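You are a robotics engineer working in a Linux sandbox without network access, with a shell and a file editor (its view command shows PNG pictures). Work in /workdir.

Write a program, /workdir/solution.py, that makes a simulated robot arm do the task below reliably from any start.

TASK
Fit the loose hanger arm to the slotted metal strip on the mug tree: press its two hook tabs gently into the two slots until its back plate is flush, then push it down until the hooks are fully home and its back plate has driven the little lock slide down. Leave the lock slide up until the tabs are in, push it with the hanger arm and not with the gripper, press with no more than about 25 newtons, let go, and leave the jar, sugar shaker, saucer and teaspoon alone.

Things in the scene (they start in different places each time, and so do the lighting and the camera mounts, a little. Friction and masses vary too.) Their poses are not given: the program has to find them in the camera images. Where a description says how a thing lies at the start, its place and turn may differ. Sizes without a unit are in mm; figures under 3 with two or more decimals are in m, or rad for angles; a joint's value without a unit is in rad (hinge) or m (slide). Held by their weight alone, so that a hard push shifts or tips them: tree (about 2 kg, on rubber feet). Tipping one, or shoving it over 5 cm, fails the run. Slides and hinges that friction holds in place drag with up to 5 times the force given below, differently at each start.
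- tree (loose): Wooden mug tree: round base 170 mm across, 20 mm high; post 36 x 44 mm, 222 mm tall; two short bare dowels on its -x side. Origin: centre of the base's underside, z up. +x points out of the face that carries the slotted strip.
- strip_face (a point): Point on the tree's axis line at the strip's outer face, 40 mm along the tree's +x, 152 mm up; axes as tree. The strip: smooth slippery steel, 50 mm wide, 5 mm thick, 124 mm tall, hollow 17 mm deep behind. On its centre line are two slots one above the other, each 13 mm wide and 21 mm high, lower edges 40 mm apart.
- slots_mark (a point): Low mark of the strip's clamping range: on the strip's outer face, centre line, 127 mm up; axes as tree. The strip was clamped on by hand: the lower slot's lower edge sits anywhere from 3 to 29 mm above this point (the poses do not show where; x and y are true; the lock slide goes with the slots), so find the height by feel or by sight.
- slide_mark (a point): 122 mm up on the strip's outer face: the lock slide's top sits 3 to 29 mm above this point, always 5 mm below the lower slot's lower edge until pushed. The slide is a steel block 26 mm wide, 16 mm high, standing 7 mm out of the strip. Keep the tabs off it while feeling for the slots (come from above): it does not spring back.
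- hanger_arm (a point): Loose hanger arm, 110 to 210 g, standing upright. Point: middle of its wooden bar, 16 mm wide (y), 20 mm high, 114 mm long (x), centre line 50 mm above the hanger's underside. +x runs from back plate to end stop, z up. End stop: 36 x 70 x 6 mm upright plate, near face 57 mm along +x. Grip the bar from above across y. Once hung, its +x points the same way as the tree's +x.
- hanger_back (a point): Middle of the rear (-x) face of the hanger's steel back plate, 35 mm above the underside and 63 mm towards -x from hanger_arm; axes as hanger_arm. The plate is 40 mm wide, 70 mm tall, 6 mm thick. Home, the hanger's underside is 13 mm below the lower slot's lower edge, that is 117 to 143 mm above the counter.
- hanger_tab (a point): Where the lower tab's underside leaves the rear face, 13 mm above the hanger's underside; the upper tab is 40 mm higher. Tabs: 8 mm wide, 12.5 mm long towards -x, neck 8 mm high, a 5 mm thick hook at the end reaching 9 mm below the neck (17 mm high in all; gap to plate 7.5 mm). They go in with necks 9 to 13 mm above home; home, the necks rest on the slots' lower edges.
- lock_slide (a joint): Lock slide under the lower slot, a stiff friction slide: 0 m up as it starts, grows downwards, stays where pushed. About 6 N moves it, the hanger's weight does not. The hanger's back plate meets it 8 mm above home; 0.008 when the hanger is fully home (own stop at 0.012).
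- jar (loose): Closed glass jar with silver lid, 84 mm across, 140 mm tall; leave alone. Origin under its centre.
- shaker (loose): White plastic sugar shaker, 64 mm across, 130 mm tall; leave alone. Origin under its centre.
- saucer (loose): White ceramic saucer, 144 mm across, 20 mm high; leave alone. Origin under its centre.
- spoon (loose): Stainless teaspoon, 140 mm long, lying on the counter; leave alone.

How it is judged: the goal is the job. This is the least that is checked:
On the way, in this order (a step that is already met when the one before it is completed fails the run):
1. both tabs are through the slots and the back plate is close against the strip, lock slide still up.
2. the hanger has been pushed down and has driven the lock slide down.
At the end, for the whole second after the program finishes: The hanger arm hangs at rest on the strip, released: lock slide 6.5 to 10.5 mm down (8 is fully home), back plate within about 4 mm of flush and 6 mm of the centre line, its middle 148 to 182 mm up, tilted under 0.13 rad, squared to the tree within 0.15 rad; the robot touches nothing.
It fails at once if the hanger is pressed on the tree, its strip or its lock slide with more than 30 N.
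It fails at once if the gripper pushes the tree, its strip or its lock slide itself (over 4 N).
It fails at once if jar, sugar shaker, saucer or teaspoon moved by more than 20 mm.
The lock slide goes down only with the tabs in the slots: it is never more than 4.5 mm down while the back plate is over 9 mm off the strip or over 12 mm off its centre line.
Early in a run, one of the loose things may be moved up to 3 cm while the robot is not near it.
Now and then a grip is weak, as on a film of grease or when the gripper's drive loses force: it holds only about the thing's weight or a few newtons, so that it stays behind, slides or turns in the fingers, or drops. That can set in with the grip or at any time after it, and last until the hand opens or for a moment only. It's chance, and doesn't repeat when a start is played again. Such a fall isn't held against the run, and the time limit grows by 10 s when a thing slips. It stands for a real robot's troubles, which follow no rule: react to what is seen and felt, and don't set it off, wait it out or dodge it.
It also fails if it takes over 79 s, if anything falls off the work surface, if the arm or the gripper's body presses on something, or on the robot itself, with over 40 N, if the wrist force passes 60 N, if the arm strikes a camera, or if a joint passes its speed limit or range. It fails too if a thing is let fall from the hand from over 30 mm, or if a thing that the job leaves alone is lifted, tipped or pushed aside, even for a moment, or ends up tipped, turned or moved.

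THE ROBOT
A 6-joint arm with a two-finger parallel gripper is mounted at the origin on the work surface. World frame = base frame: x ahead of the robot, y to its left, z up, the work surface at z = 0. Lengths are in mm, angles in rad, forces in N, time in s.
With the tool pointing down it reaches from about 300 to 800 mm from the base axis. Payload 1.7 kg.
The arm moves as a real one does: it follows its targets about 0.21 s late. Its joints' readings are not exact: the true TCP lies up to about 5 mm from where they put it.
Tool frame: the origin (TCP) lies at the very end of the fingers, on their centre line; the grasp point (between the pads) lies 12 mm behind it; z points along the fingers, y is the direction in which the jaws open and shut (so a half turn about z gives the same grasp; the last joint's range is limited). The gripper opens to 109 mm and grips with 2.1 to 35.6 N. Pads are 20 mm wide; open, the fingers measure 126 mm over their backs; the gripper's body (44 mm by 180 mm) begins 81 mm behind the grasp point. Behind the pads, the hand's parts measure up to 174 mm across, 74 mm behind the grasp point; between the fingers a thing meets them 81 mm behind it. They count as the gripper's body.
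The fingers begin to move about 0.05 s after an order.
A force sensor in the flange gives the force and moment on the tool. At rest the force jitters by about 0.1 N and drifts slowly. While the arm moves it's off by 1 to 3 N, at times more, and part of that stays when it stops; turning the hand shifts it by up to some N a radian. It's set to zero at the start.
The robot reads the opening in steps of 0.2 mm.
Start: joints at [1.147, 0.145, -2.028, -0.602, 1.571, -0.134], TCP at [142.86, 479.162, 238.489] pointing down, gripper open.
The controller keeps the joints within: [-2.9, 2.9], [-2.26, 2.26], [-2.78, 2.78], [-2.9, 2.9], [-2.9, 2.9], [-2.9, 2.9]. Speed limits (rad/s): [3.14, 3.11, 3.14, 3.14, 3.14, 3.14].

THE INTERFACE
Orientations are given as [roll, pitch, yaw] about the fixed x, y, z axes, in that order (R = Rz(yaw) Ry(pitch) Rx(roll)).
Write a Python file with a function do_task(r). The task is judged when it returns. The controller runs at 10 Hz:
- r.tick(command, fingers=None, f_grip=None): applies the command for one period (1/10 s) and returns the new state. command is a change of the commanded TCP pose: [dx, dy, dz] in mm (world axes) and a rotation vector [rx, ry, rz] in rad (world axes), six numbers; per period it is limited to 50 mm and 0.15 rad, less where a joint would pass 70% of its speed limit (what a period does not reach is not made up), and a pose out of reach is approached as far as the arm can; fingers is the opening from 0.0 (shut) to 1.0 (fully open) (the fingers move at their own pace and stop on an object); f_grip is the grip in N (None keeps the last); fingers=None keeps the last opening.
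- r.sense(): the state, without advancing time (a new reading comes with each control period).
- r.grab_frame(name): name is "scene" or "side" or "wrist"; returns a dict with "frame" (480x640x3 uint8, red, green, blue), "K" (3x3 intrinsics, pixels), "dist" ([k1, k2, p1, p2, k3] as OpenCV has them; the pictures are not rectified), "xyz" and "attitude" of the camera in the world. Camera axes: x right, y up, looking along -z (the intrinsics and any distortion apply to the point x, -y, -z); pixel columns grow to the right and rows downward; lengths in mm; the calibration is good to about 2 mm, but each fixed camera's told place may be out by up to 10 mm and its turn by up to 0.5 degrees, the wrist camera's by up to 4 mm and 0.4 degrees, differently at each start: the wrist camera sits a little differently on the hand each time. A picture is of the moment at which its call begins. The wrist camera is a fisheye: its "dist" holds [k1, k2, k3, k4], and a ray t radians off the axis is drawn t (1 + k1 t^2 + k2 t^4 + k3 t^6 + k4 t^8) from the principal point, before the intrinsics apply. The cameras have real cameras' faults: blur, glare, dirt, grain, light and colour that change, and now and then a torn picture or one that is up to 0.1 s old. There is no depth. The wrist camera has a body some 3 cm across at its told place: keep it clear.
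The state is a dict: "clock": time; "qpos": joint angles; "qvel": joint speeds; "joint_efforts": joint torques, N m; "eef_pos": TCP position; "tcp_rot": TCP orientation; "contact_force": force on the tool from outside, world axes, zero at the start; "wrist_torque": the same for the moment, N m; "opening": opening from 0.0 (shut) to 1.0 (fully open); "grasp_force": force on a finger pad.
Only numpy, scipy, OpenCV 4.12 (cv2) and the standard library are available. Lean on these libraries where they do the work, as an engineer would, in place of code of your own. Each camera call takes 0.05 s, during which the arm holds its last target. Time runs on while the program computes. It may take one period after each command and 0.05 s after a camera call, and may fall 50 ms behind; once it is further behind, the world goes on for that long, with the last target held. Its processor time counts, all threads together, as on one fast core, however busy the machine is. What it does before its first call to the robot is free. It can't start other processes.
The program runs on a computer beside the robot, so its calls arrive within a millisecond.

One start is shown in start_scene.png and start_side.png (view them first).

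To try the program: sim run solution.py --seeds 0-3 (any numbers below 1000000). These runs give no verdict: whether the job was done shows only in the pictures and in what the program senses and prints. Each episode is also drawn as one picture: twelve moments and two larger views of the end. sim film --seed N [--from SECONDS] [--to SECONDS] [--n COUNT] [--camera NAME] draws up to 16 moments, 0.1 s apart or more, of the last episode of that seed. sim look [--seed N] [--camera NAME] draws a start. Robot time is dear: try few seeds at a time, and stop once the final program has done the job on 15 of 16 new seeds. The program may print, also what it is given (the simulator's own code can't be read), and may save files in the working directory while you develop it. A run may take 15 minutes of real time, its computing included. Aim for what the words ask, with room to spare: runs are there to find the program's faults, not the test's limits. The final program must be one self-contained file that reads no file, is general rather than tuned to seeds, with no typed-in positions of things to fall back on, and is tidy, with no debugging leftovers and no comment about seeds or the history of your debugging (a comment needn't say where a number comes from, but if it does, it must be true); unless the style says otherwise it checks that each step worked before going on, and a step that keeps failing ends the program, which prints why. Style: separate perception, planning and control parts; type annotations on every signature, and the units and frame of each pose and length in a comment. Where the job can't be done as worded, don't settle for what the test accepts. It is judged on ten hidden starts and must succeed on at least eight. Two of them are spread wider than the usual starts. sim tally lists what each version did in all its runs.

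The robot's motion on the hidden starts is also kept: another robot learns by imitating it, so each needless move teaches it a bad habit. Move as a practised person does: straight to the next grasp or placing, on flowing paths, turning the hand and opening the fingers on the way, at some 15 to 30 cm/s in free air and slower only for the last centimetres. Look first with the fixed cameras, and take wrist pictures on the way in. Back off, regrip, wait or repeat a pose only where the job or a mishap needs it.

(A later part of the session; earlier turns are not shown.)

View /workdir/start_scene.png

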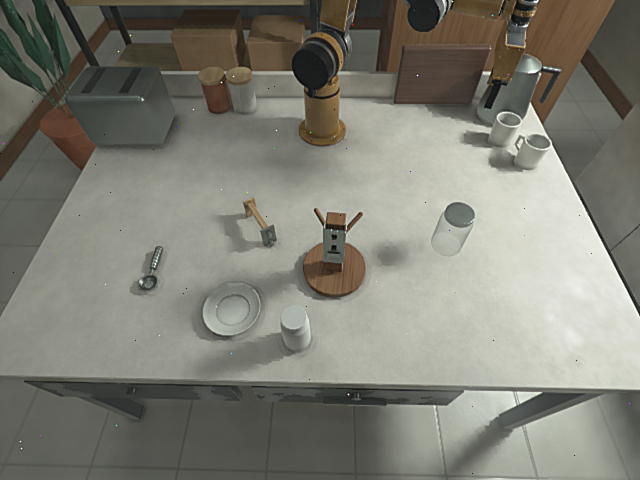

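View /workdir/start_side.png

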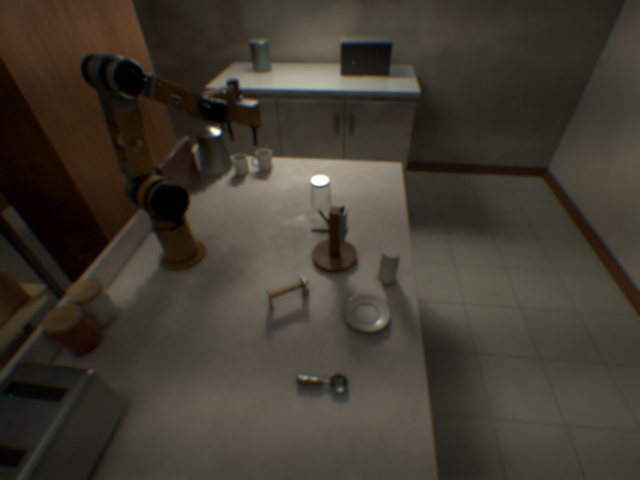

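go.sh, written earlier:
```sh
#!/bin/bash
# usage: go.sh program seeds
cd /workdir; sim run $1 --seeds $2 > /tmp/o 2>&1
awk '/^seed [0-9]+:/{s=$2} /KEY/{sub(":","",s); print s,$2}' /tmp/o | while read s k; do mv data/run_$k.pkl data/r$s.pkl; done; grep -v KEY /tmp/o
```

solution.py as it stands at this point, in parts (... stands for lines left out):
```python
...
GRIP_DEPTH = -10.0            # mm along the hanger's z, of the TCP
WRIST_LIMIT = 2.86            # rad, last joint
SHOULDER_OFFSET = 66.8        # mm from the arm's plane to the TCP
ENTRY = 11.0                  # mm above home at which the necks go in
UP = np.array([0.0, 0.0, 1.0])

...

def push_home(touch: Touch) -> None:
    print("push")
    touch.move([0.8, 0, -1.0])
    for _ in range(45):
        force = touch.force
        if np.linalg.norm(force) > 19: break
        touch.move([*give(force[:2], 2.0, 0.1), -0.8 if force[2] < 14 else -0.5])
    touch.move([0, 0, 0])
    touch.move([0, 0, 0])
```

```bash
cd /workdir; sed -i 's/^ENTRY = 11.0 /ENTRY = 12.8 /' solution.py
python3 - <<'E'
s=open('solution.py').read()
s=s.replace('''    touch.move([0.8, 0, -1.0])
''','''    flush = touch.place
    touch.move([0.3, 0, -1.5])
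''').replace('''touch.move([*give(force[:2], 2.0, 0.1), -0.8 if force[2] < 14 else -0.5])''','''touch.move([*(give(force[:2], 1.5, 0.15) + 0.3 * (flush[:2] + (0.6, 0) - touch.place[:2])), -1.0 if force[2] < 14 else -0.5])''')
open('solution.py','w').write(s)
E
sed -i 's#mv data/run_$k.pkl data/r$s.pkl;#mv data/run_$k.pkl data/r$s.pkl; [ -f data/gt_$k.pkl ] \&\& mv data/gt_$k.pkl data/g$s.pkl;#' dev/go.sh; ls data/gt_*; python3 - <<'E'
import pickle,os
for s in (2,3):
    k=int(pickle.load(open(f'/workdir/data/r{s}.pkl','rb'))[1][0][1]['xyz'][0]*100); os.rename(f'/workdir/data/gt_{k}.pkl',f'/workdir/data/g{s}.pkl')
E
dev/go.sh dev/gt.py 4-11 | cut -c1-75
```

```text
data/gt_108522.pkl
data/gt_108575.pkl
seed 4: ran (22.89 s, 0.09 s of it while the program computed)
  peaks (forces smoothed over 0.04 s; joint_speed as a share of its limit):
  printed:
    gap 16.032358889501747
    9.3 [17.5 -0.  12.8] [19.9 -0.2 11.9] [ 0.  -0.1  0.2] [-0.2 -0.4  0.2]
    9.4 [16.  -0.  12.8] [18.5 -0.1 11.9] [-0. -0. -0.] [-0.1  0.1 -0. ] 0
    9.5 [14.5 -0.  12.8] [17.  -0.  11.9] [ 0.  -0.   0.3] [-0.4 -0.4  0.3]
    9.6 [13.7 -0.  12.8] [15.5 -0.  12. ] [ 0.1 -0.   0.1] [ 0.3 -0.2  0.1]
    9.7 [12.9 -0.  12.8] [14.2  0.  12. ] [ 0.  -0.  -0.3] [ 0.  -0.6 -0.3]
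    9.8 [12.1 -0.  12.8] [13.3  0.  11.9] [ 0.   0.  -0.3] [ 0.  -0.3 -0.3]
    9.9 [11.3 -0.  12.8] [12.4  0.  11.9] [ 0.   0.  -0.2] [-0.1 -0.2 -0.2]
    10.0 [10.5 -0.  12.8] [11.6 -0.  11.9] [-0.1  0.  -0.7] [-0.8 -0.4 -0.7
    10.1 [ 9.7 -0.  12.8] [10.8 -0.  11.9] [-0.1 -0.  -0.4] [-0.2  0.1 -0.4
    10.2 [ 8.9 -0.  12.8] [10.  -0.  11.9] [-0.1  0.  -0.6] [-0.5  0.4 -0.6
    10.3 [ 8.1 -0.  12.8] [ 9.2  0.  11.9] [-0.1 -0.  -0.5] [-0.4 -0.5 -0.5
    10.4 [ 6.6 -0.  12.8] [ 8.4  0.  11.9] [-0.1 -0.  -0.3] [-0.6 -0.4 -0.3
    10.5 [ 5.1 -0.  12.8] [ 7.3  0.  11.9] [-0.1 -0.  -0.2] [-0.7 -0.4 -0.2
    10.6 [ 3.6 -0.  12.8] [ 6.  -0.  11.9] [-0.1  0.  -0.5] [-0.4 -0.4 -0.5
    10.7 [ 2.1 -0.  12.8] [ 4.5  0.  11.9] [-0.1  0.  -0.8] [-0.5 -0.7 -0.8
    10.8 [ 1.3 -0.  12.8] [ 3.1  0.  11.9] [-0.1 -0.  -0.5] [-0.2 -0.6 -0.5
    10.9 [ 0.5 -0.  12.8] [ 1.8  0.  12. ] [-0.1  0.  -0.4] [-0.3  0.3 -0.4
    11.0 [-0.3 -0.  12.8] [ 0.9  0.  12. ] [-0.   0.1 -0.3] [-0.6  0.1 -0.3
    11.1 [-1.1 -0.  12.8] [ 0.   0.  11.9] [-0.  -0.  -0.3] [-0.1 -0.  -0.3
    11.2 [-1.9 -0.  12.8] [-0.8 -0.  11.9] [-0.1 -0.  -0.3] [-0.9 -0.2 -0.3
    11.3 [-2.7 -0.  12.8] [-1.6 -0.  11.9] [-0.1  0.  -0.3] [-0.8 -0.2 -0.3
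    11.4 [-3.5 -0.  12.8] [-2.4 -0.  11.9] [-0.1  0.  -0.2] [-0.7  0.2 -0.2
    11.5 [-4.3 -0.  12.8] [-3.2  0.  11.9] [-0.1  0.  -0.7] [-0.8  0.1 -0.7
    11.6 [-5.1 -0.  12.8] [-4.  -0.  11.9] [-0.1  0.1 -0.9] [ 0.  -0.  -0.9
    11.7 [-5.9 -0.  12.8] [-4.8 -0.  11.9] [-0.   0.  -0.4] [-0.3  0.2 -0.4
    11.8 [-6.7 -0.  12.8] [-5.6 -0.  11.9] [ 0.   0.  -0.4] [-0.  -0.2 -0.4
    11.9 [-7.5 -0.  12.8] [-6.4 -0.  11.9] [ 0.  0. -0.] [ 0.1 -0.3 -0. ] 0
    12.0 [-8.3 -0.  12.8] [-7.2  0.  11.9] [-0.1  0.  -0.6] [-0.  -0.3 -0.6
    12.1 [-9.1 -0.  12.8] [-8.  -0.  11.9] [-0.   0.  -0.5] [ 0.  -0.2 -0.5
    12.2 [-9.9 -0.  12.8] [-8.8  0.  11.9] [-0.1  0.  -0.7] [-0.2  0.6 -0.7
    12.3 [-10.7  -0.   12.8] [-9.7 -0.  11.9] [-0.  0.  0.] [-0.1  0.2  0. 
    12.4 [-11.5  -0.   12.8] [-10.4  -0.   11.9] [-0.   0.  -0.4] [-0.5 -0.
    12.5 [-12.3  -0.   12.8] [-11.2   0.   11.9] [-0.1  0.1 -0.5] [-0.  -0.
    12.6 [-13.1  -0.   12.8] [-12.   -0.   11.9] [-0.   0.  -0.3] [-0.5  0.
    12.7 [-13.9  -0.   12.8] [-12.9   0.   11.9] [-0.   0.  -0.4] [-0.6 -0.
    12.8 [-14.7  -0.   12.8] [-13.1  -0.1  12.1] [ 3.7  0.5 -2.7] [ 5.   0.
    GT flush [-13.1  -0.1  12.1] y [0.6 1.1] 0.8412563747246378
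    push
    15.7 [-12.5   0.8  11.3] [-13.5   0.9  13.8] [ 4.5  2.5 -0.3] [ 5.6  3.
    15.8 [-11.9   1.   10.3] [-13.5   0.9  13.7] [ 4.6  2.5 -0.2] [ 5.3  3.
    15.9 [-11.3   1.1   9.3] [-13.3   1.   13.7] [ 4.3  2.  -0.4] [ 5.4  2.
    16.0 [-10.7   1.2   8.3] [-12.9   1.3  13. ] [ 3.5 -0.1  1.7] [ 3.9 -0.
    16.1 [-10.4   1.    7.3] [-12.9   1.3  11.5] [ 2.7 -0.1  1.6] [ 2.8 -0.
    16.2 [-10.3   0.9   6.3] [-12.9   1.3   9. ] [ 2.3 -0.1  1.7] [ 1.8 -0.
    16.3 [-10.1   0.8   5.3] [-12.9   1.4   6.7] [ 1.4 -0.   0.4] [ 0.9 -0.
    16.4 [-10.1   0.6   4.3] [-12.6   1.3   5. ] [-0.1 -0.   0.1] [-0.9 -0.
    16.5 [-10.2   0.5   3.3] [-11.7   1.2   4.3] [-0.  0. -0.] [-0.5 -0.4 -
    16.6 [-10.6   0.3   2.3] [-10.8   1.3   3.9] [-0.1 -0.  -0.3] [-0.2 -0.
    16.7 [-11.2   0.2   1.3] [-10.1   1.6   3.8] [-0.1  0.  -0.4] [-0.7  0.
    16.8 [-12.1  -0.    0.3] [-10.4   1.3   2.8] [-0.1 -0.  -0. ] [-1.4 -0.
    16.9 [-12.8  -0.1  -0.7] [-11.3   0.6   1.1] [-0.1 -0.   0.2] [-0.9  0.
    17.0 [-13.3  -0.   -1.7] [-12.   -0.   -0.2] [-0.   0.   0.3] [-0.7  0.
    17.1 [-13.6   0.2  -2.7] [-12.5  -0.4  -1.3] [-0.1 -0.  -0. ] [-0.9 -0.
    17.2 [-13.7   0.6  -3.7] [-12.8  -0.6  -2.4] [-0.  -0.   0.1] [-0.1 -0.
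    17.3 [-13.7   1.   -4.7] [-12.9  -0.6  -3.4] [ 0.1 -0.   0.2] [-0.5  0.
    17.4 [-13.7   1.5  -5.7] [-12.9  -0.1  -4.2] [ 1.3 -0.4  0.6] [ 1.4 -0.
    17.5 [-13.7   1.8  -6.7] [-13.    0.6  -4.9] [ 2.4 -0.8  1.5] [ 2.8 -1.
    17.6 [-13.6   1.9  -7.7] [-13.    1.2  -5.7] [ 3.3 -0.9  2. ] [ 4.4 -1.
    17.7 [-13.3   1.7  -8.7] [-12.9   1.7  -6.5] [ 3.5 -0.6  2.4] [ 5.1 -1.
    17.8 [-13.    1.5  -9.7] [-13.    1.9  -7.6] [ 3.2 -0.1  2.7] [ 3.9 -0.
    17.9 [-12.7   1.2 -10.7] [-13.    1.8  -8.7] [3.5 0.  2.5] [4.5 0.  2.5
    18.0 [-12.4   0.9 -11.7] [-13.    1.8  -9.8] [ 3.6 -0.   3.1] [ 4.6 -0.
    18.1 [-12.1   0.6 -12.7] [-13.    1.8 -10.8] [ 3.5 -0.   2.9] [ 4.6 -0.
    18.2 [-11.8   0.3 -13.7] [-13.    1.8 -11.8] [ 3.4 -0.1  2.5] [ 4.9 -0.
    18.3 [-11.5   0.  -14.7] [-13.    1.8 -12.8] [ 3.4 -0.   2.3] [ 5.  -0.
    18.4 [-11.2  -0.3 -15.7] [-13.    1.8 -13.8] [ 3.4 -0.   2.8] [ 4.7 -0.
    18.5 [-10.8  -0.6 -16.7] [-13.    1.8 -14.8] [3.5 0.1 2.8] [ 4.3 -0.1  
    18.6 [-10.5  -0.8 -17.7] [-13.    1.8 -15.8] [3.2 0.2 2.4] [ 4.2 -0.1  
    18.7 [-10.3  -1.1 -18.7] [-13.    1.2 -17.3] [2.1 0.5 1.1] [2.  0.7 1.1
    18.8 [-10.2  -1.2 -19.7] [-12.9  -0.1 -19.3] [ 0.2  0.1 -0.3] [-0.4  0.
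    18.9 [-10.2  -1.  -20.7] [-12.5  -0.9 -20.7] [-0.  -0.   0.2] [-0.6 -0.
    19.0 [-10.3  -0.4 -21.7] [-11.7  -1.  -21.3] [-0.  -0.1  0.2] [-0.8 -0.
    19.1 [-10.6   0.1 -22.7] [-11.3  -0.8 -21.9] [-0.1 -0.  -0.2] [-0.7 -0.
    19.2 [-11.1   0.6 -23.7] [-11.   -0.6 -22.7] [-0.1  0.  -0.2] [-1.  -0.
    19.3 [-11.7   1.  -24.7] [-10.9  -0.5 -23.7] [-0.1 -0.   0.1] [-0.7 -0.
    19.4 [-12.3   1.4 -25.7] [-10.8  -0.4 -24.7] [-0.1  0.   0. ] [-1.4 -0.
    19.5 [-12.9   1.8 -26.7] [-11.1  -0.3 -25.6] [-0.  0. -0.] [-0.9  0.1 -
    19.6 [-13.5   2.2 -27.7] [-12.    0.5 -26.6] [-0.1  0.  -0.3] [-0.5  0.
    19.7 [-13.8   2.3 -28.7] [-12.9   1.3 -27.6] [ 0.3  0.  -0.4] [-0.6 -0.
    19.8 [-13.8   2.2 -29.7] [-13.    1.9 -28. ] [ 2.2 -0.8  1.3] [ 2.6 -1.
    19.9 [-13.7   1.9 -30.7] [-13.    2.2 -28.5] [ 2.8 -0.4  2.4] [ 4.1 -0.
    20.0 [-13.5   1.4 -31.7] [-13.    2.4 -29.3] [ 3.3 -0.   2.6] [ 5.4 -0.
    20.1 [-13.2   1.  -32.7] [-12.9   2.4 -30.2] [3.5 0.1 3.2] [5.3 0.4 3.2
    20.2 [-12.9   0.5 -33.7] [-12.9   2.3 -31. ] [3.7 0.  3.3] [ 5.5 -0.   
    20.3 [-12.9   0.5 -33.7] [-12.7   2.6 -31.3] [ 1.4 -3.1 11.4] [ 1.4 -4.
    20.4 [-12.9   0.5 -33.7] [-12.6   2.6 -31.4] [ 0.5 -4.1 13.6] [ 0.1 -4.
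seed 5: ran (19.28 s, 0.08 s of it while the program computed)
  peaks (forces smoothed over 0.04 s; joint_speed as a share of its limit):
  printed:
    gap 15.87203530060673
    9.5 [17.5  0.  12.8] [20.2 -0.1 11.8] [ 0.  -0.1 -0.2] [ 0.1 -0.5 -0.2]
    9.6 [16.   0.  12.8] [18.7 -0.2 11.8] [0.  0.  0.2] [ 0.3 -0.   0.2] 35
    9.7 [14.5 -0.  12.8] [17.3 -0.2 12. ] [ 0.  -0.   0.1] [0.5 0.2 0.1] 35
    9.8 [13.7 -0.  12.8] [15.8 -0.2 12.1] [0.  0.  0.2] [-0.1  0.   0.2] 35
    9.9 [12.9 -0.  12.8] [14.6 -0.2 12.1] [ 0.  -0.1 -0.4] [ 0.1  0.1 -0.4]
    10.0 [12.1 -0.  12.8] [13.6 -0.2 12. ] [ 0.1 -0.1 -0.2] [ 0.1 -0.2 -0.2
    10.1 [11.3 -0.  12.8] [12.7 -0.3 11.9] [ 0.1 -0.1 -0.3] [ 0.5  0.3 -0.3
    10.2 [10.5 -0.  12.8] [11.9 -0.3 11.9] [ 0.1 -0.  -0.6] [ 0.7 -0.  -0.6
    10.3 [ 9.7 -0.  12.8] [11.1 -0.3 11.9] [ 0.1 -0.1 -0.3] [ 0.3 -0.  -0.3
    10.4 [ 8.9 -0.  12.8] [10.2 -0.3 11.9] [-0.  -0.  -0.5] [-0.   0.4 -0.5
    10.5 [ 8.1 -0.  12.8] [ 9.5 -0.3 11.9] [-0.   0.  -0.5] [ 0.2  0.5 -0.5
    10.6 [ 6.6 -0.  12.8] [ 8.6 -0.3 11.9] [ 0.  -0.1 -0.4] [ 0.2  0.2 -0.4
    10.7 [ 5.1 -0.  12.8] [ 7.6 -0.3 11.9] [ 0.1 -0.1  0.1] [0.5 0.1 0.1] 3
    10.8 [ 3.6 -0.  12.8] [ 6.2 -0.3 11.9] [-0.   0.1 -0.2] [ 0.1  0.1 -0.2
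    10.9 [ 2.1 -0.  12.8] [ 4.8 -0.3 12. ] [ 0.  -0.1 -0.1] [-0.2 -0.1 -0.1
    11.0 [ 1.3 -0.  12.8] [ 3.4 -0.3 12. ] [ 0.1 -0.   0.4] [-0.2  0.1  0.4
    11.1 [ 0.5 -0.  12.8] [ 2.6 -0.3 12.5] [ 4.1 -0.  -1.3] [ 4.4  0.2 -1.3
    GT flush [ 2.6 -0.3 12.5] y [-0.1  0.3] 0.0940889681341913
    push
    14.2 [ 3.2  0.1 11.3] [ 2.2 -0.  13.2] [ 6.8  1.4 -0.3] [ 7.8  1.6 -0.3
    14.3 [ 4.   0.1 10.3] [ 2.2 -0.  13.2] [ 6.8  1.3 -0.1] [ 7.7  1.6 -0.1
    14.4 [4.8 0.1 9.3] [ 2.3 -0.1 13.2] [ 5.9  1.  -1.4] [ 6.9  1.  -1.4] 3
    14.5 [5.5 0.1 8.3] [ 2.7 -0.3 12.6] [ 2.6 -0.1  0.7] [ 2.3 -0.   0.7] 3
    14.6 [5.8 0.2 7.3] [ 3.  -0.4 10.5] [-0.  -0.1  0.2] [0.2 0.  0.2] 35
    14.7 [5.7 0.3 6.3] [ 4.1 -0.7  8.8] [-1.6  0.4  7.2] [-1.9  0.8  7.2] 3
    14.8 [5.3 0.5 5.3] [ 5.4 -1.   8.6] [-2.6  0.9  9. ] [-3.3  0.6  9. ] 3
    14.9 [4.4 0.8 4.3] [ 5.6 -1.1  7.9] [-5.2  1.3  8.9] [-6.5  1.2  8.9] 3
    15.0 [3.  1.1 3.3] [ 6.  -1.2  8. ] [-6.2  1.3  7.8] [-7.9  1.7  7.8] 3
    15.1 [1.4 1.4 2.3] [ 5.7 -1.2  7.4] [-5.3  0.9  9.6] [-6.8  0.8  9.6] 3
    15.2 [-0.   1.8  1.3] [ 5.2 -1.1  6.3] [-0.3  0.   8.2] [-1.4 -0.1  8.2
    15.3 [-0.8  2.1  0.3] [ 4.7 -0.9  5.2] [ 1.9 -0.5  7.3] [ 1.8 -0.4  7.3
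    15.4 [-1.3  2.3 -0.7] [ 3.4 -0.6  3.4] [ 1.8 -0.5  7.6] [ 1.9 -0.2  7.6
    15.5 [-1.4  2.5 -1.7] [ 2.8 -0.4  2.3] [ 3.4 -0.7  8.2] [ 3.  -0.6  8.2
    15.6 [-1.1  2.6 -2.7] [ 2.7 -0.4  2.1] [ 4.1 -0.6  8.2] [ 4.4 -0.7  8.2
    15.7 [-0.7  2.7 -3.7] [ 2.8 -0.4  1.9] [ 3.9 -0.5  8.4] [ 4.5 -0.6  8.4
    15.8 [-0.3  2.8 -4.7] [ 2.8 -0.4  1.8] [ 2.7 -0.3  8.6] [ 3.3 -0.5  8.6
    15.9 [-0.1  2.9 -5.7] [ 2.8 -0.4  1.8] [ 1.2 -0.1  8.5] [ 1.1 -0.3  8.5
    16.0 [-0.1  3.  -6.7] [ 3.  -0.5  1.2] [-0.7  0.2 11.4] [-1.3  0.3 11.4
    16.1 [-0.2  3.1 -7.7] [ 3.5 -0.5  0.9] [-2.   1.2 13.3] [-2.4  0.9 13.3
    16.2 [-0.5  3.3 -8.7] [ 3.9 -0.6  0.5] [-0.9  1.9 14.7] [-1.6  2.2 14.7
    16.3 [-0.8  3.5 -9.2] [ 4.3 -0.7  0.3] [ 0.   2.2 15.9] [-0.6  1.9 15.9
    16.4 [-1.2  3.8 -9.7] [ 4.5 -0.7  0. ] [ 0.4  2.1 16.9] [ 0.3  1.9 16.9
    16.5 [ -1.7   4.1 -10.2] [ 4.6 -0.6 -0. ] [ 1.3  0.9 17.7] [ 0.9  0.4 1
    16.6 [ -2.3   4.2 -10.7] [ 4.6 -0.5 -0.1] [ 2.3  0.7 18.9] [ 1.5  0.4 1
    16.7 [ -2.3   4.2 -10.7] [ 4.7 -0.5 -0.2] [ 3.3  0.4 20.5] [ 2.8  0.1 2
    16.8 [ -2.3   4.2 -10.7] [ 4.7 -0.4 -0.3] [ 3.9  0.3 21.4] [ 3.2  0.  2
seed 6: ran (19.37 s, 0.07 s of it while the program computed)
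  peaks (forces smoothed over 0.04 s; joint_speed as a share of its limit):
  printed:
    gap 15.87203530060673
    10.0 [17.5  0.  12.8] [19.8  0.2 11.7] [ 0.  0. -0.] [ 0.5  0.2 -0. ] 3
    10.1 [16.  -0.  12.8] [18.5  0.2 11.8] [ 0.  -0.   0.4] [0.1 0.1 0.4] 3
    10.2 [14.5 -0.  12.8] [17.1  0.2 12. ] [ 0.1 -0.1  0.6] [ 0.5 -0.3  0.6
    10.3 [13.7 -0.  12.8] [15.6  0.2 12. ] [ 0.  -0.   0.1] [ 0.  -0.5  0.1
    10.4 [12.9 -0.  12.8] [14.3  0.2 12. ] [-0.  -0.1  0.1] [-0.4 -0.5  0.1
    10.5 [12.1 -0.  12.8] [13.4  0.2 12. ] [-0.  -0.   0.2] [0.4 0.1 0.2] 3
    10.6 [11.3 -0.  12.8] [12.5  0.2 11.9] [-0.  -0.   0.3] [ 0.4 -0.4  0.3
    10.7 [10.5 -0.  12.8] [11.7  0.2 11.9] [-0.1 -0.1  0.2] [ 0.2 -0.6  0.2
    10.8 [ 9.7 -0.  12.8] [10.8  0.2 11.9] [ 0.  -0.   0.2] [ 0.3 -0.3  0.2
    10.9 [ 8.9 -0.  12.8] [10.1  0.2 11.9] [-0.  -0.1  0.2] [ 0.  -0.2  0.2
    11.0 [ 8.1 -0.  12.8] [ 9.2  0.2 11.9] [-0.  -0.   0.1] [-0.3 -0.3  0.1
    11.1 [ 6.6 -0.  12.8] [ 8.4  0.2 11.9] [ 0.  -0.   0.2] [ 0.3 -0.3  0.2
    11.2 [ 5.1 -0.  12.8] [ 7.4  0.2 11.9] [ 0.1 -0.   0.4] [ 0.8 -0.2  0.4
    11.3 [ 3.6 -0.  12.8] [ 6.1  0.1 11.9] [ 0.  -0.  -0.1] [ 0.3 -0.3 -0.1
    11.4 [ 2.1 -0.  12.8] [ 4.6  0.2 11.9] [-0.  -0.1  0. ] [ 0.2 -0.1  0. 
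    11.5 [ 1.3 -0.  12.8] [ 3.2  0.2 12. ] [ 0.1 -0.   0.4] [ 0.6 -0.1  0.4
    11.6 [ 0.5 -0.  12.8] [ 1.9  0.2 12. ] [0.  0.  0.1] [ 0.5 -0.3  0.1] 3
    11.7 [-0.3 -0.  12.8] [ 1.   0.2 12. ] [ 1.5 -0.1 -0. ] [ 2.3 -0.1 -0. 
    GT flush [ 1.   0.2 12. ] y [1.  1.5] 1.2307523374100762
    push
    14.4 [ 1.6  1.2 11.3] [ 0.7  1.2 12.9] [ 4.5  0.9 -2.4] [ 6.   0.7 -2.4
    14.5 [ 2.3  1.2 10.3] [ 0.7  1.2 12.9] [ 4.5  0.9 -2.2] [ 6.1  0.6 -2.2
    14.6 [2.9 1.2 9.3] [ 0.9  1.2 12.8] [ 3.4  0.6 -2.9] [ 4.5  0.3 -2.9] 3
    14.7 [3.3 1.2 8.3] [ 1.1  1.2 11.7] [ 0.6 -0.1  0.4] [ 1.3 -0.4  0.4] 3
    14.8 [3.4 1.2 7.3] [1.1 1.3 9.2] [ 0.5 -0.1  0.5] [ 0.2 -0.5  0.5] 35
    14.9 [3.5 1.2 6.3] [1.5 1.3 7.4] [-1.2 -0.8  6.4] [-1.9 -1.   6.4] 35
    15.0 [3.4 1.1 5.3] [2.4 1.6 7. ] [-1.2 -0.4  6.7] [-1.6 -0.5  6.7] 35
    15.1 [3.1 1.  4.3] [2.8 1.6 6.2] [-1.2 -0.5  6.6] [-1.2 -0.5  6.6] 35
    15.2 [2.7 0.9 3.3] [3.3 1.8 5.4] [-1.2 -0.7  6.5] [-0.9 -0.7  6.5] 35
    15.3 [2.1 0.7 2.3] [3.6 1.9 4.8] [-4.3 -1.1  7.3] [-4.9 -1.4  7.3] 35
    15.4 [1.  0.5 1.3] [3.6 1.9 4.3] [-4.3 -1.   7.6] [-4.9 -0.8  7.6] 35
    15.5 [-0.1  0.3  0.3] [3.4 1.9 3.8] [-1.7 -0.7  6.9] [-1.9 -1.   6.9] 3
    15.6 [-0.7  0.1 -0.7] [3.1 1.8 3.3] [ 0.4 -0.2  6.4] [ 0.3 -0.2  6.4] 3
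    15.7 [-1.3 -0.1 -1.7] [2.3 1.6 2.5] [1.2 0.1 6.6] [1.1 0.8 6.6] 35
    15.8 [-1.6 -0.2 -2.7] [1.5 1.4 1.4] [1.2 0.1 6.2] [1.4 0.4 6.2] 35
    15.9 [-1.6 -0.3 -3.7] [1.1 1.3 0.5] [2.1 0.  6.6] [2.8 0.1 6.6] 35
    16.0 [-1.5 -0.3 -4.7] [ 1.1  1.4 -0.2] [2.6 0.  7. ] [ 3.  -0.4  7. ] 3
    16.1 [-1.2 -0.4 -5.7] [ 1.4  1.4 -0.4] [-0.9 -0.9 14.3] [-1.3 -1.  14.3
    16.2 [-1.2 -0.5 -6.2] [ 1.8  1.5 -0.7] [-1.6 -1.8 16.7] [-2.  -2.2 16.7
    16.3 [-1.4 -0.6 -6.7] [ 2.3  1.6 -1. ] [-0.8 -1.9 16.7] [-1.1 -2.3 16.7
    16.4 [-1.7 -0.8 -7.2] [ 2.6  1.6 -1.3] [-0.3 -2.  17.6] [-0.4 -2.2 17.6
    16.5 [-2.1 -1.  -7.7] [ 2.8  1.6 -1.4] [ 0.5 -2.1 18.2] [ 0.2 -2.4 18.2
    16.6 [-2.5 -1.2 -8.2] [ 2.8  1.6 -1.5] [ 0.9 -2.  18.8] [ 0.7 -2.4 18.8
    16.7 [-2.9 -1.4 -8.7] [ 2.8  1.6 -1.5] [ 1.8 -1.9 19.7] [ 1.7 -2.3 19.7
    16.8 [-2.9 -1.4 -8.7] [ 2.8  1.6 -1.5] [ 2.7 -1.8 20.2] [ 2.6 -2.2 20.2
    16.9 [-2.9 -1.4 -8.7] [ 2.8  1.6 -1.5] [ 3.2 -1.7 20.3] [ 3.3 -2.  20.3
seed 7: ran (18.28 s, 0.08 s of it while the program computed)
  peaks (forces smoothed over 0.04 s; joint_speed as a share of its limit):
  printed:
    gap 15.87203530060673
    8.8 [17.5  0.  12.8] [20.  -0.2 11.9] [-0.  -0.  -0.2] [ 0.   0.7 -0.2]
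    8.9 [16.  -0.  12.8] [18.6 -0.1 11.9] [-0.   0.  -0.1] [ 0.2  0.4 -0.1]
    9.0 [14.5 -0.  12.8] [17.2 -0.2 12. ] [0.  0.  0.1] [-0.1  0.7  0.1] 35
    9.1 [13.7 -0.  12.8] [15.7 -0.2 12. ] [-0.1  0.  -0.4] [ 0.3  0.4 -0.4]
    9.2 [12.9  0.  12.8] [14.4 -0.2 12.1] [-0.1 -0.  -0.6] [-0.1  0.6 -0.6]
    9.3 [12.1  0.  12.8] [13.5 -0.2 12. ] [-0.1 -0.  -0.6] [ 0.1  0.1 -0.6]
    9.4 [11.3  0.  12.8] [12.6 -0.2 12. ] [-0.1 -0.  -0.5] [-0.5  0.1 -0.5]
    9.5 [10.5  0.  12.8] [11.8 -0.2 12. ] [-0.1 -0.  -0.1] [-0.2  0.8 -0.1]
    9.6 [ 9.7  0.  12.8] [10.9 -0.2 11.9] [0.  0.  0.2] [-0.2  0.8  0.2] 35
    9.7 [ 8.9  0.  12.8] [10.1 -0.2 12. ] [-0.  -0.  -0.3] [-0.2  0.1 -0.3]
    9.8 [ 8.1  0.  12.8] [ 9.3 -0.2 12. ] [-0.  -0.  -0.2] [-0.1  0.3 -0.2]
    9.9 [ 6.6  0.  12.8] [ 8.5 -0.2 12. ] [ 0.  -0.  -0.2] [ 0.4 -0.2 -0.2]
    10.0 [ 5.1  0.  12.8] [ 7.5 -0.2 11.9] [ 0.   0.  -0.1] [-0.   0.4 -0.1
    10.1 [ 3.6  0.  12.8] [ 6.1 -0.2 11.9] [-0.1 -0.  -0.5] [ 0.1  0.8 -0.5
< truncated lines 211-392 >
....8] [ 3.3 -0.5 -1.8
    14.0 [16.4 -0.2 21.4] [16.8 -0.2 18.2] [ 2.7  0.1 -1.4] [ 3.5 -0.  -1.4
    14.1 [16.5  0.4 21.4] [16.7 -0.4 18.3] [ 2.6 -0.2 -1.9] [ 3.3 -0.5 -1.9
    14.2 [16.5  1.  21.3] [16.8 -0.4 18.6] [ 2.5 -0.5 -2. ] [ 2.9 -1.  -2. 
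    14.3 [16.5  1.6 21.2] [16.8 -0.4 18.9] [ 2.3 -0.6 -2. ] [ 3.4 -0.9 -2. 
    14.4 [16.4  2.2 21. ] [16.8 -0.5 19.2] [ 2.1 -0.6 -1.9] [ 3.2 -1.2 -1.9
    14.5 [16.4  2.7 20.8] [16.8 -0.5 19.4] [ 1.9 -0.6 -2. ] [ 3.  -1.1 -2. 
    14.6 [16.3  3.3 20.6] [16.9 -0.5 19.7] [ 1.8 -0.6 -1.8] [ 2.8 -1.1 -1.8
    14.7 [16.2  3.8 20.4] [16.9 -0.5 19.9] [ 1.9 -0.8 -1.5] [ 2.8 -1.4 -1.5
    14.8 [16.1  4.4 20.1] [16.7 -0.4 20. ] [ 3.1 -1.8 -0. ] [ 3.7 -2.7 -0. 
    14.9 [16.2  4.9 19.8] [16.5 -0.1 19.9] [ 3.9 -1.9  0.6] [ 5.  -2.6  0.6
    15.0 [16.4  5.4 19.5] [16.4  0.6 19.5] [ 4.1 -1.9  0.6] [ 5.2 -2.4  0.6
    15.1 [16.7  5.9 19.2] [16.5  1.1 19.3] [ 3.9 -2.   0.7] [ 4.6 -2.6  0.7
    15.2 [16.9  6.4 18.9] [16.6  1.7 19. ] [ 3.5 -2.   0.5] [ 4.2 -2.8  0.5
    15.3 [17.   6.9 18.5] [16.7  2.2 18.8] [ 3.2 -1.9 -0.1] [ 3.8 -2.8 -0.1
    15.4 [17.1  7.4 18.2] [16.9  2.8 18.6] [ 2.8 -1.8  0.1] [ 3.5 -2.8  0.1
    15.5 [17.2  7.8 17.7] [16.9  3.3 18.4] [ 2.5 -1.6  0.4] [ 3.2 -2.5  0.4
    15.6 [17.2  8.  17.2] [17.   3.8 18.1] [ 2.2 -1.5  0.5] [ 2.9 -2.6  0.5
    15.7 [17.1  8.  16.6] [17.   4.1 17.9] [ 1.9 -1.4  0.5] [ 2.8 -2.3  0.5
    15.8 [17.  8. 16.] [17.   4.3 17.9] [ 1.7 -1.4  0.9] [ 2.5 -2.2  0.9] 3
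    15.9 [16.9  7.9 15.4] [17.1  4.3 17.9] [ 1.5 -1.3  0.8] [ 2.4 -2.1  0.8
    16.0 [16.8  7.9 14.8] [17.1  4.3 17.9] [ 1.4 -1.1  1. ] [ 2. -2.  1.] 3
    16.1 [16.6  7.8 14.2] [17.1  4.3 17.7] [ 1.5 -0.8  1. ] [ 2.5 -1.2  1. 
    16.2 [16.4  7.7 13.6] [17.1  4.3 17.1] [ 1.8 -0.6  1. ] [ 2.7 -1.2  1. 
    16.3 [16.3  7.7 13. ] [17.   4.4 16.5] [ 2.1 -0.6  1.5] [ 2.9 -1.2  1.5
    16.4 [16.3  7.6 12.4] [17.   4.4 16. ] [ 2.2 -0.6  1.5] [ 2.9 -1.   1.5
    16.5 [16.2  7.6 11.8] [17.1  4.4 15.5] [ 2.3 -0.6  1.4] [ 3.  -1.2  1.4
    16.6 [16.2  7.5 11.2] [17.1  4.4 14.9] [ 2.3 -0.6  1.3] [ 3.  -1.2  1.3
    16.7 [16.2  7.4 10.6] [17.   4.4 14.2] [ 2.3 -0.6  1.5] [ 2.8 -1.1  1.5
    16.8 [16.1  7.3 10. ] [17.   4.4 13.6] [ 2.3 -0.5  1.6] [ 3.1 -1.3  1.6
    16.9 [16.1  7.2  9.4] [17.1  4.4 13. ] [ 2.2 -0.6  1.3] [ 3.2 -1.6  1.3
    17.0 [16.1  7.1  8.8] [17.   4.4 12.4] [ 2.1 -0.6  1.2] [ 3.  -1.2  1.2
    17.1 [16.   6.9  8.2] [17.1  4.3 11.8] [ 2.1 -0.6  1.7] [ 2.9 -1.5  1.7
    17.2 [15.9  6.8  7.7] [17.1  4.3 11.2] [ 1.9 -0.6  1.1] [ 2.5 -1.2  1.1
    17.3 [15.8  6.6  7.1] [17.1  4.3 10.5] [ 1.8 -0.6  1.2] [ 2.5 -1.2  1.2
    17.4 [15.7  6.3  6.5] [17.1  4.3  9.9] [ 1.8 -0.6  1.7] [ 2.2 -1.4  1.7
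    17.5 [15.6  6.   6.1] [17.1  4.3  9.3] [ 1.6 -0.6  1.6] [ 2.4 -1.4  1.6
    17.6 [15.5  5.5  5.7] [17.1  4.3  8.7] [ 1.5 -0.5  1.6] [ 2.2 -1.2  1.6
    17.7 [15.3  4.9  5.7] [17.1  4.3  8.1] [ 1.1 -0.4  1.8] [ 1.8 -0.9  1.8
    17.8 [15.1  4.3  5.8] [17.   4.1  7.8] [2.3 0.1 1.9] [ 3.1 -0.3  1.9] 3
    17.9 [15.1  3.7  5.9] [16.9  3.8  7.5] [3.3 0.3 1.9] [4.2 0.2 1.9] 35
    18.0 [15.2  3.1  6. ] [16.7  3.5  7.3] [4.1 0.4 1.9] [5.1 0.2 1.9] 35
    18.1 [15.5  2.5  6.1] [16.4  3.2  7.1] [5.  0.2 2.2] [ 5.8 -0.1  2.2] 3
    18.2 [15.8  1.9  6.3] [16.1  3.   6.7] [3.5 0.6 1.1] [4.4 0.5 1.1] 35
    18.3 [16.   1.3  6.4] [16.   2.8  6.3] [4.4 0.5 1.9] [5.4 0.3 1.9] 35
    18.4 [16.3  0.8  6.7] [16.   2.3  6.2] [3.3 0.5 0.1] [3.8 0.2 0.1] 35
    18.5 [16.4  0.2  6.9] [16.2  1.6  6.4] [ 2.4  0.4 -0.4] [ 2.8  0.3 -0.4
    18.6 [16.4 -0.3  7.2] [16.4  0.8  6.7] [ 0.8  0.  -0.8] [ 1.2  0.1 -0.8
    18.7 [14.9  0.3  6.9] [16.4  0.2  6.8] [ 1.4  0.2 -0.2] [ 2.3  0.1 -0.2
    18.8 [14.7 -0.3  7.2] [16.2 -0.1  6.9] [2.8 0.2 0.5] [3.7 0.4 0.5] 35
    18.9 [14.8 -0.8  7.5] [16.  -0.4  6.9] [3.7 0.4 0.4] [4.8 0.9 0.4] 35
    19.0 [14.9 -1.3  7.8] [15.8 -0.7  6.9] [4.3 0.6 0.9] [5.2 0.5 0.9] 35
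    19.1 [15.2 -1.8  8.1] [15.7 -1.   7. ] [4.4 0.9 0.6] [5.2 1.  0.6] 35
    19.2 [15.5 -2.3  8.5] [15.6 -1.3  7. ] [ 3.9  0.7 -0.6] [ 4.6  0.5 -0.6
    19.3 [15.7 -2.8  8.9] [15.7 -1.7  7.3] [ 3.7  0.4 -1.1] [ 4.8  0.4 -1.1
    19.4 [15.9 -3.2  9.2] [15.8 -2.2  7.7] [ 3.4  0.3 -1.4] [ 4.3  0.3 -1.4
    19.5 [16.  -3.7  9.6] [16.  -2.7  8.1] [ 3.   0.2 -1.3] [ 3.9  0.1 -1.3
    19.6 [16.1 -4.1 10. ] [16.1 -3.2  8.5] [ 2.3  0.1 -0.9] [ 2.4  0.2 -0.9
    19.7 [16.1 -4.4 10.3] [16.1 -3.6  8.7] [ 2.1  0.2 -0.6] [ 2.2  0.3 -0.6
    19.8 [16.  -4.4 10.9] [16.1 -4.   8.9] [ 1.9  0.2 -0.7] [ 2.1  0.3 -0.7
    19.9 [15.9 -4.4 11.5] [16.1 -4.2  9. ] [ 2.2  0.4 -1. ] [ 2.5  0.2 -1. 
    20.0 [15.9 -4.3 12.1] [16.  -4.2  9. ] [ 2.6  0.4 -0.9] [ 2.8  0.4 -0.9
    20.1 [15.9 -4.3 12.7] [16.  -4.2  8.9] [ 2.9  0.2 -0.9] [ 3.1  0.2 -0.9
    20.2 [16.  -4.2 13.3] [16.  -4.2  8.9] [ 3.3 -0.1 -0.8] [ 3.5 -0.  -0.8
    20.3 [16.1 -4.2 13.9] [15.9 -4.1  9.2] [ 3.1 -0.8 -2.1] [ 3.5 -0.7 -2.1
    20.4 [16.2 -4.2 14.5] [14.9 -4.4  9.5] [-2.7 -0.9  1.3] [-3.4 -1.   1.3
    20.5 [14.7 -4.3 12. ] [14.3 -4.   9.9] [-2.8 -0.6 -0.5] [-3.4 -1.3 -0.5
    20.6 [13.9 -4.3 12. ] [14.2 -4.3 10.9] [-2.7 -0.6 -0. ] [-2.7 -1.  -0. 
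    20.7 [13.1 -4.3 12. ] [14.  -4.7 11.2] [-2.8 -0.6 -0.5] [-2.8 -1.1 -0.5
    20.8 [12.3 -4.3 12. ] [13.7 -4.9 11.6] [-2.8 -0.6 -0.3] [-3.  -1.  -0.3
    20.9 [11.5 -4.3 12. ] [12.8 -4.7 11.5] [-2.7 -0.6 -0. ] [-2.7 -1.4 -0. 
    21.0 [10.7 -4.3 12. ] [11.8 -4.4 11.3] [-2.8 -0.6 -0.4] [-2.9 -1.4 -0.4
    21.1 [ 9.9 -4.3 12. ] [11.  -4.3 11.2] [-2.8 -0.6 -0.6] [-3.  -1.1 -0.6
    21.2 [ 9.1 -4.3 12. ] [10.2 -4.2 11.1] [-2.8 -0.6 -0.9] [-3.2 -1.  -0.9
    21.3 [ 8.3 -4.3 12. ] [ 9.4 -4.2 11.1] [-2.8 -0.6 -0.4] [-3.1 -1.2 -0.4
    21.4 [ 6.8 -4.3 12. ] [ 8.5 -4.2 11.1] [-2.7 -0.6 -0.1] [-3.2 -0.9 -0.1
    21.5 [ 5.3 -4.3 12. ] [ 7.5 -4.1 11. ] [-2.8 -0.6 -0.5] [-3.2 -0.7 -0.5
    21.6 [ 3.8 -4.3 12. ] [ 6.2 -4.1 11. ] [-2.7 -0.6 -0.4] [-3.3 -0.8 -0.4
    21.7 [ 2.3 -4.3 12. ] [ 4.7 -4.1 11.1] [-2.8 -0.6 -0.4] [-3.1 -0.8 -0.4
    21.8 [ 1.5 -4.3 12. ] [ 4.  -4.  11.5] [ 1.4 -0.8 -1.3] [ 2.4 -0.8 -1.3
    GT flush [ 4.  -4.  11.5] y [-3.1 -7.5] -5.325187177591226
    push
    25.3 [ 4.6 -5.3 10.5] [ 3.2 -5.2 10.9] [-2.7 -0.6  0. ] [-3.6 -1.   0. 
    25.4 [ 4.6 -5.3  9.5] [ 3.3 -5.1 10.9] [-2.7 -0.6  0. ] [-3.4 -1.1  0. 
    25.5 [ 4.5 -5.4  8.5] [ 3.3 -5.  10.9] [-2.7 -0.6 -0. ] [-3.4 -1.  -0. 
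    25.6 [ 4.5 -5.5  7.5] [ 3.6 -5.1 10.1] [-2.6 -0.6  0.8] [-3.1 -0.8  0.8
    25.7 [ 4.3 -5.5  6.5] [ 3.9 -5.2  8.6] [-2.8  0.4  5. ] [-3.2 -0.5  5. 
    25.8 [ 4.1 -5.5  5.5] [ 4.7 -6.   8.5] [-3.5  1.5  9.8] [-4.8  1.4  9.8
    25.9 [ 3.5 -5.3  4.5] [ 5.  -6.4  8.3] [-3.8  1.6 11.6] [-4.9  1.  11.6
    26.0 [ 2.8 -4.9  3.5] [ 5.  -6.3  7.5] [-3.2  1.  11.9] [-4.3  0.4 11.9
    26.1 [ 2.1 -4.6  2.5] [ 4.8 -6.2  6.8] [-2.4  0.  11.4] [-3.2 -0.7 11.4
    26.2 [ 1.7 -4.3  1.5] [ 4.7 -6.1  6.3] [-1.4 -1.  11.8] [-2.5 -1.5 11.8
    26.3 [ 1.4 -4.   0.5] [ 4.5 -5.9  5.7] [-0.5 -1.9 12.2] [-1.3 -2.8 12.2
    26.4 [ 1.1 -3.9 -0.5] [ 4.3 -5.6  4.9] [-0.9 -1.8 12. ] [-1.6 -2.4 12. 
    26.5 [ 1.  -3.8 -1.5] [ 3.9 -5.3  3.8] [-0.9 -1.9 12.3] [-1.8 -3.1 12.3
    26.6 [ 0.9 -3.9 -2.5] [ 3.7 -5.1  2.8] [-0.9 -1.9 12. ] [-1.9 -2.4 12. 
    26.7 [ 0.9 -4.  -3.5] [ 3.6 -5.   1.8] [-1.  -1.9 11.6] [-2.2 -2.7 11.6
    26.8 [ 0.9 -4.1 -4.5] [ 3.6 -5.   0.8] [-0.9 -2.  12. ] [-1.9 -2.6 12. 
    26.9 [ 1.  -4.2 -5.5] [ 4.  -5.3  0.4] [-1.7  0.5 18.1] [-3.   0.2 18.1
    27.0 [ 0.9 -4.2 -6. ] [ 4.4 -5.5 -0. ] [-0.4  1.3 19.1] [-2.2  0.8 19.1
    27.1 [ 0.9 -4.2 -6. ] [ 4.8 -5.7 -0.5] [ 0.5  1.8 20.3] [-1.1  1.4 20.3
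    27.2 [ 0.9 -4.2 -6. ] [ 5.  -5.7 -0.7] [ 0.8  2.2 21. ] [-0.8  2.  21. 
seed 10: ran (19.03 s, 0.08 s of it while the program computed)
  peaks (forces smoothed over 0.04 s; joint_speed as a share of its limit):
  printed:
    gap 15.87203530060673
    9.2 [17.5  0.  12.8] [19.9  0.5 11.7] [-0.1  0.  -0.6] [ 0.2 -0.2 -0.6]
    9.3 [16.   0.  12.8] [18.5  0.4 11.7] [-0.1  0.  -1.1] [-0.3  0.3 -1.1]
    9.4 [14.5  0.  12.8] [17.   0.4 11.8] [-0.1  0.1 -1. ] [-0.1 -0.2 -1. ]
    9.5 [13.7  0.  12.8] [15.5  0.4 11.8] [-0.1  0.  -1.3] [-0.1 -0.3 -1.3]
    9.6 [12.9  0.  12.8] [14.3  0.3 11.8] [-0.1  0.  -1.1] [-0.5  0.4 -1.1]
    9.7 [12.1  0.  12.8] [13.3  0.3 11.8] [-0.1  0.  -0.7] [-0.4  0.8 -0.7]
    9.8 [11.3  0.  12.8] [12.4  0.3 11.7] [-0.   0.  -0.4] [-0.5 -0.  -0.4]
    9.9 [10.5  0.  12.8] [11.6  0.3 11.7] [-0.1 -0.  -0.4] [-0.9  0.2 -0.4]
    10.0 [ 9.7  0.  12.8] [10.8  0.3 11.7] [-0.1 -0.  -0.6] [-0.7  0.3 -0.6
    10.1 [ 8.9  0.  12.8] [10.   0.3 11.7] [-0.  -0.  -0.4] [-0.8 -0.1 -0.4
    10.2 [ 8.1  0.  12.8] [ 9.2  0.3 11.7] [-0.1 -0.  -0.7] [-0.7  0.  -0.7
    10.3 [ 6.6  0.  12.8] [ 8.4  0.3 11.7] [-0.  -0.  -0.5] [-0.4  0.4 -0.5
    10.4 [ 5.1  0.  12.8] [ 7.3  0.3 11.7] [-0.1 -0.  -0.7] [-0.1  0.5 -0.7
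    10.5 [ 3.6  0.  12.8] [ 6.   0.3 11.7] [-0.1  0.1 -1. ] [ 0.1  0.1 -1. 
    10.6 [ 2.1  0.  12.8] [ 4.6  0.3 11.7] [-0.1  0.  -1. ] [-0.2  0.3 -1. 
    10.7 [ 1.3  0.  12.8] [ 3.1  0.3 11.7] [-0.1  0.1 -0.7] [-0.7 -0.2 -0.7
    10.8 [ 0.5  0.  12.8] [ 2.6  0.4 12.4] [ 4.   0.1 -1. ] [ 4.8  0.1 -1. 
    GT flush [ 2.6  0.4 12.4] y [ 1.1 -3.6] -1.23998858716157
    push
    14.4 [ 3.2 -1.2 11.3] [ 1.7 -1.7 13.8] [ 4.5 -0.1 -1.6] [ 5.1  0.2 -1.6
    14.5 [ 3.9 -1.2 10.3] [ 1.9 -1.7 13.5] [ 5.  -0.4  0.5] [ 5.7 -0.1  0.5
    14.6 [ 4.5 -1.2  9.3] [ 2.1 -1.5 12.5] [ 2.7 -0.   0.4] [3.  0.1 0.4] 3
    14.7 [ 4.8 -1.3  8.3] [ 2.1 -1.5 10.5] [ 1.8 -0.   0.1] [1.2 0.9 0.1] 3
    14.8 [ 4.9 -1.3  7.3] [ 3.  -1.2  9. ] [-1.3 -0.9  6.8] [-2.8 -0.3  6.8
    14.9 [ 4.7 -1.5  6.3] [ 4.3 -0.6  8.9] [-3.3 -1.  11.6] [-4.4 -0.7 11.6
    15.0 [ 3.8 -1.8  5.3] [ 4.7 -0.4  8.4] [-5.7 -1.9 12. ] [-7.8 -1.6 12. 
    15.1 [ 2.5 -2.3  4.3] [ 5.2 -0.2  8.3] [-6.7 -2.  11.4] [-8.9 -1.8 11.4
    15.2 [ 1.  -2.8  3.3] [ 5.  -0.2  8. ] [-6.5 -2.  13. ] [-8.9 -1.6 13. 
    15.3 [-0.4 -3.3  2.3] [ 4.4 -0.4  7.3] [-3.2 -0.8 12.2] [-5.1 -0.1 12.2
    15.4 [-1.3 -3.7  1.3] [ 4.1 -0.5  7. ] [ 0.7  0.2 11.3] [-0.7  0.6 11.3
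    15.5 [-1.8 -4.1  0.3] [ 3.7 -0.7  6.6] [ 2.6  0.9 11.3] [ 1.7  1.5 11.3
    15.6 [-2.  -4.4 -0.7] [ 2.9 -1.   5.8] [ 2.6  0.6 11.5] [ 1.8  0.9 11.5
    15.7 [-2.1 -4.6 -1.7] [ 2.3 -1.2  5.2] [ 2.6  0.6 11.5] [ 1.3  0.9 11.5
    15.8 [-1.9 -4.7 -2.7] [ 2.1 -1.2  4.7] [ 2.8  0.6 11.3] [ 2.4  0.9 11.3
    15.9 [-1.6 -4.9 -3.7] [ 2.  -1.3  3.8] [ 3.   0.6 11.6] [ 2.6  0.8 11.6
    16.0 [-1.3 -5.  -4.7] [ 2.  -1.2  2.8] [ 2.9  0.5 12.1] [ 1.8  0.7 12.1
    16.1 [-1.  -5.1 -5.7] [ 2.1 -1.3  1.6] [ 2.5  0.5 12.1] [ 1.8  0.7 12.1
    16.2 [-0.8 -5.3 -6.7] [ 2.6 -1.1  1.1] [-0.3 -1.  18.5] [-1.8 -1.  18.5
    16.3 [-0.9 -5.4 -7.2] [ 3.1 -1.   0.7] [ 0.9 -1.7 18.7] [-0.5 -1.3 18.7
    16.4 [-1.1 -5.7 -7.7] [ 3.6 -0.8  0.4] [ 1.3 -2.3 20. ] [-0.2 -2.1 20. 
    16.5 [-1.1 -5.7 -7.7] [ 3.9 -0.9  0.1] [ 1.8 -1.9 20.4] [ 0.2 -1.2 20.4
    16.6 [-1.1 -5.7 -7.7] [ 4.  -0.9  0. ] [ 2.  -1.3 20.4] [ 0.4 -0.8 20.4
seed 11: ran (21.24 s, 0.09 s of it while the program computed)
  peaks (forces smoothed over 0.04 s; joint_speed as a share of its limit):
  printed:
    gap 15.87203530060673
    10.8 [17.5 -0.  12.8] [20.  -0.  11.8] [-0.1  0.  -0.4] [ 0.  -0.3 -0.4
    10.9 [16.   0.  12.8] [18.6 -0.1 11.8] [-0.1 -0.  -0.2] [-0.2 -0.6 -0.2
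    11.0 [14.5  0.  12.8] [17.1 -0.  12. ] [-0.   0.  -0.1] [ 0.5  0.1 -0.1
    11.1 [13.7 -0.  12.8] [15.6  0.  12. ] [-0.1 -0.  -0. ] [ 0.  -0.7 -0. 
    11.2 [12.9 -0.  12.8] [14.4  0.  12. ] [ 0.3  0.1 -0.4] [ 0.2  0.2 -0.4
    11.3 [12.1 -0.  12.8] [13.5  0.1 12.2] [ 0.1  0.7 -0.2] [ 0.6  0.8 -0.2
    11.4 [11.3 -0.  12.8] [12.5  0.1 12. ] [ 0.1  0.6 -0.1] [ 0.2  0.5 -0.1
    11.5 [10.5 -0.  12.8] [11.7  0.1 11.9] [ 0.1  0.7 -0.2] [ 0.4  0.6 -0.2
    11.6 [ 9.7 -0.  12.8] [10.9  0.1 12. ] [ 0.   0.7 -0.7] [ 0.2  0.6 -0.7
    11.7 [ 8.9 -0.  12.8] [10.1  0.1 12. ] [ 0.1  0.8 -0.3] [ 0.6  1.2 -0.3
    11.8 [ 8.1 -0.  12.8] [ 9.3  0.1 12. ] [0.2 0.8 0. ] [0.7 0.9 0. ] 35
    11.9 [ 6.6 -0.  12.8] [ 8.4  0.1 12. ] [ 0.1  0.8 -0. ] [ 0.3  0.8 -0. 
    12.0 [ 5.1  0.  12.8] [ 7.4  0.  11.9] [0.2 0.8 0.2] [0.3 1.6 0.2] 35
    12.1 [ 3.6  0.  12.8] [ 6.1  0.  11.9] [0.2 0.7 0.3] [0.3 1.1 0.3] 35
    12.2 [ 2.1  0.  12.8] [ 4.6  0.  11.9] [ 0.1  0.6 -0.3] [ 0.3  1.  -0.3
    12.3 [ 1.3  0.  12.8] [ 3.2  0.  12. ] [ 0.1  0.5 -0.1] [ 0.2  0.4 -0.1
    12.4 [ 0.5  0.  12.8] [ 1.9 -0.  12. ] [ 0.9  0.3 -0.5] [ 1.6  0.1 -0.5
    12.5 [-0.3  0.  12.8] [ 1.7 -0.1 12.5] [ 4.1  0.7 -1.2] [ 5.5  0.7 -1.2
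    GT flush [ 1.7 -0.1 12.5] y [5.2 4.3] 4.774624935732897
    push
    16.2 [ 2.3  4.8 11.3] [ 1.7  3.9 12.2] [ 4.2 -0.3 -1.2] [ 5.1 -0.3 -1.2
    16.3 [ 2.9  4.8 10.3] [ 1.7  3.9 12.2] [ 4.4 -0.3 -0.2] [ 5.5 -0.2 -0.2
    16.4 [3.5 4.8 9.3] [ 1.8  4.1 11.7] [4.1 0.  1.4] [5.  0.6 1.4] 35
    16.5 [4.  4.7 8.3] [ 1.8  4.  10.4] [4.4 0.1 1. ] [ 4.8 -0.5  1. ] 35
    16.6 [4.6 4.7 7.3] [2.3 4.5 9.9] [ 0.5 -2.   7.1] [ 0.2 -2.2  7.1] 35
    16.7 [4.6 4.5 6.3] [2.9 4.9 9.3] [-1.6 -3.4 10.7] [-2.4 -4.1 10.7] 35
    16.8 [4.3 3.9 5.3] [3.3 5.  8.5] [-1.4 -4.9 10.7] [-2.2 -6.2 10.7] 35
    16.9 [4.  3.1 4.3] [3.6 5.2 8. ] [-2.6 -6.1 10.7] [-3.3 -6.8 10.7] 35
    17.0 [3.4 2.1 3.3] [4.  5.3 7.8] [-3.5 -6.6  9.8] [-4.1 -7.4  9.8] 35
    17.1 [2.6 1.1 2.3] [4.  5.3 7.5] [-1.1 -6.5 11. ] [-1.6 -7.4 11. ] 35
    17.2 [2.1 0.1 1.3] [3.8 5.2 7. ] [ 0.6 -5.1 10.9] [ 0.5 -6.5 10.9] 35
    17.3 [ 1.6 -0.8  0.3] [3.4 4.9 6.1] [ 1.9 -1.3 10.2] [ 1.3 -1.8 10.2] 3
    17.4 [ 1.3 -1.1 -0.7] [2.9 4.7 5.2] [3.2 0.8 9.7] [3.  0.6 9.7] 35
    17.5 [ 1.3 -1.3 -1.7] [2.9 4.5 4.7] [ 4.   1.9 10.2] [ 3.7  2.1 10.2] 3
    17.6 [ 1.5 -1.4 -2.7] [2.8 4.3 4.4] [ 4.1  2.2 10.4] [ 4.1  2.7 10.4] 3
    17.7 [ 1.7 -1.4 -3.7] [2.8 4.2 4.2] [ 3.6  2.3 10.3] [ 4.   2.6 10.3] 3
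    17.8 [ 1.9 -1.3 -4.7] [2.8 4.1 3.7] [ 3.1  2.1 10.8] [ 3.4  2.7 10.8] 3
    17.9 [ 1.9 -1.3 -5.7] [2.9 4.  2.5] [ 2.9  2.1 10.8] [ 2.5  2.  10.8] 3
    18.0 [ 2.  -1.2 -6.7] [2.9 4.1 1.4] [ 3.1  2.  12. ] [ 3.   1.8 12. ] 3
    18.1 [ 2.  -1.2 -7.7] [3.4 4.2 1.1] [ 1.6 -0.8 15. ] [ 1.3 -0.9 15. ] 3
    18.2 [ 1.7 -1.2 -8.2] [3.8 4.1 0.6] [ 2.1 -0.8 15.1] [ 1.9 -0.9 15.1] 3
    18.3 [ 1.3 -1.3 -8.7] [4.1 4.2 0.3] [ 2.8 -1.  16.2] [ 2.4 -1.1 16.2] 3
    18.4 [ 0.9 -1.3 -9.2] [4.3 4.2 0.2] [ 3.5 -1.2 17.3] [ 3.4 -1.1 17.3] 3
    18.5 [ 0.6 -1.4 -9.7] [4.3 4.2 0.1] [ 4.  -1.4 18.1] [ 3.4 -1.1 18.1] 3
    18.6 [  0.3  -1.5 -10.2] [4.4 4.2 0.1] [ 4.7 -1.4 18.9] [ 4.3 -1.1 18.9
    18.7 [  0.3  -1.5 -10.2] [ 4.4  4.2 -0. ] [ 5.3 -1.4 19.5] [ 5.1 -1.3 1
    18.8 [  0.3  -1.5 -10.2] [ 4.4  4.2 -0. ] [ 5.9 -1.3 19.5] [ 5.6 -0.8 1
seed 4 drawn, picture: /workdir/pics/film_33_4.png
seed 5 drawn, picture: /workdir/pics/film_33_5.png
seed 6 drawn, picture: /workdir/pics/film_33_6.png
seed 7 drawn, picture: /workdir/pics/film_33_7.png
seed 8 drawn, picture: /workdir/pics/film_33_8.png
seed 9 drawn, picture: /workdir/pics/film_33_9.png
seed 10 drawn, picture: /workdir/pics/film_33_10.png
seed 11 drawn, picture: /workdir/pics/film_33_11.png
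8 run
```

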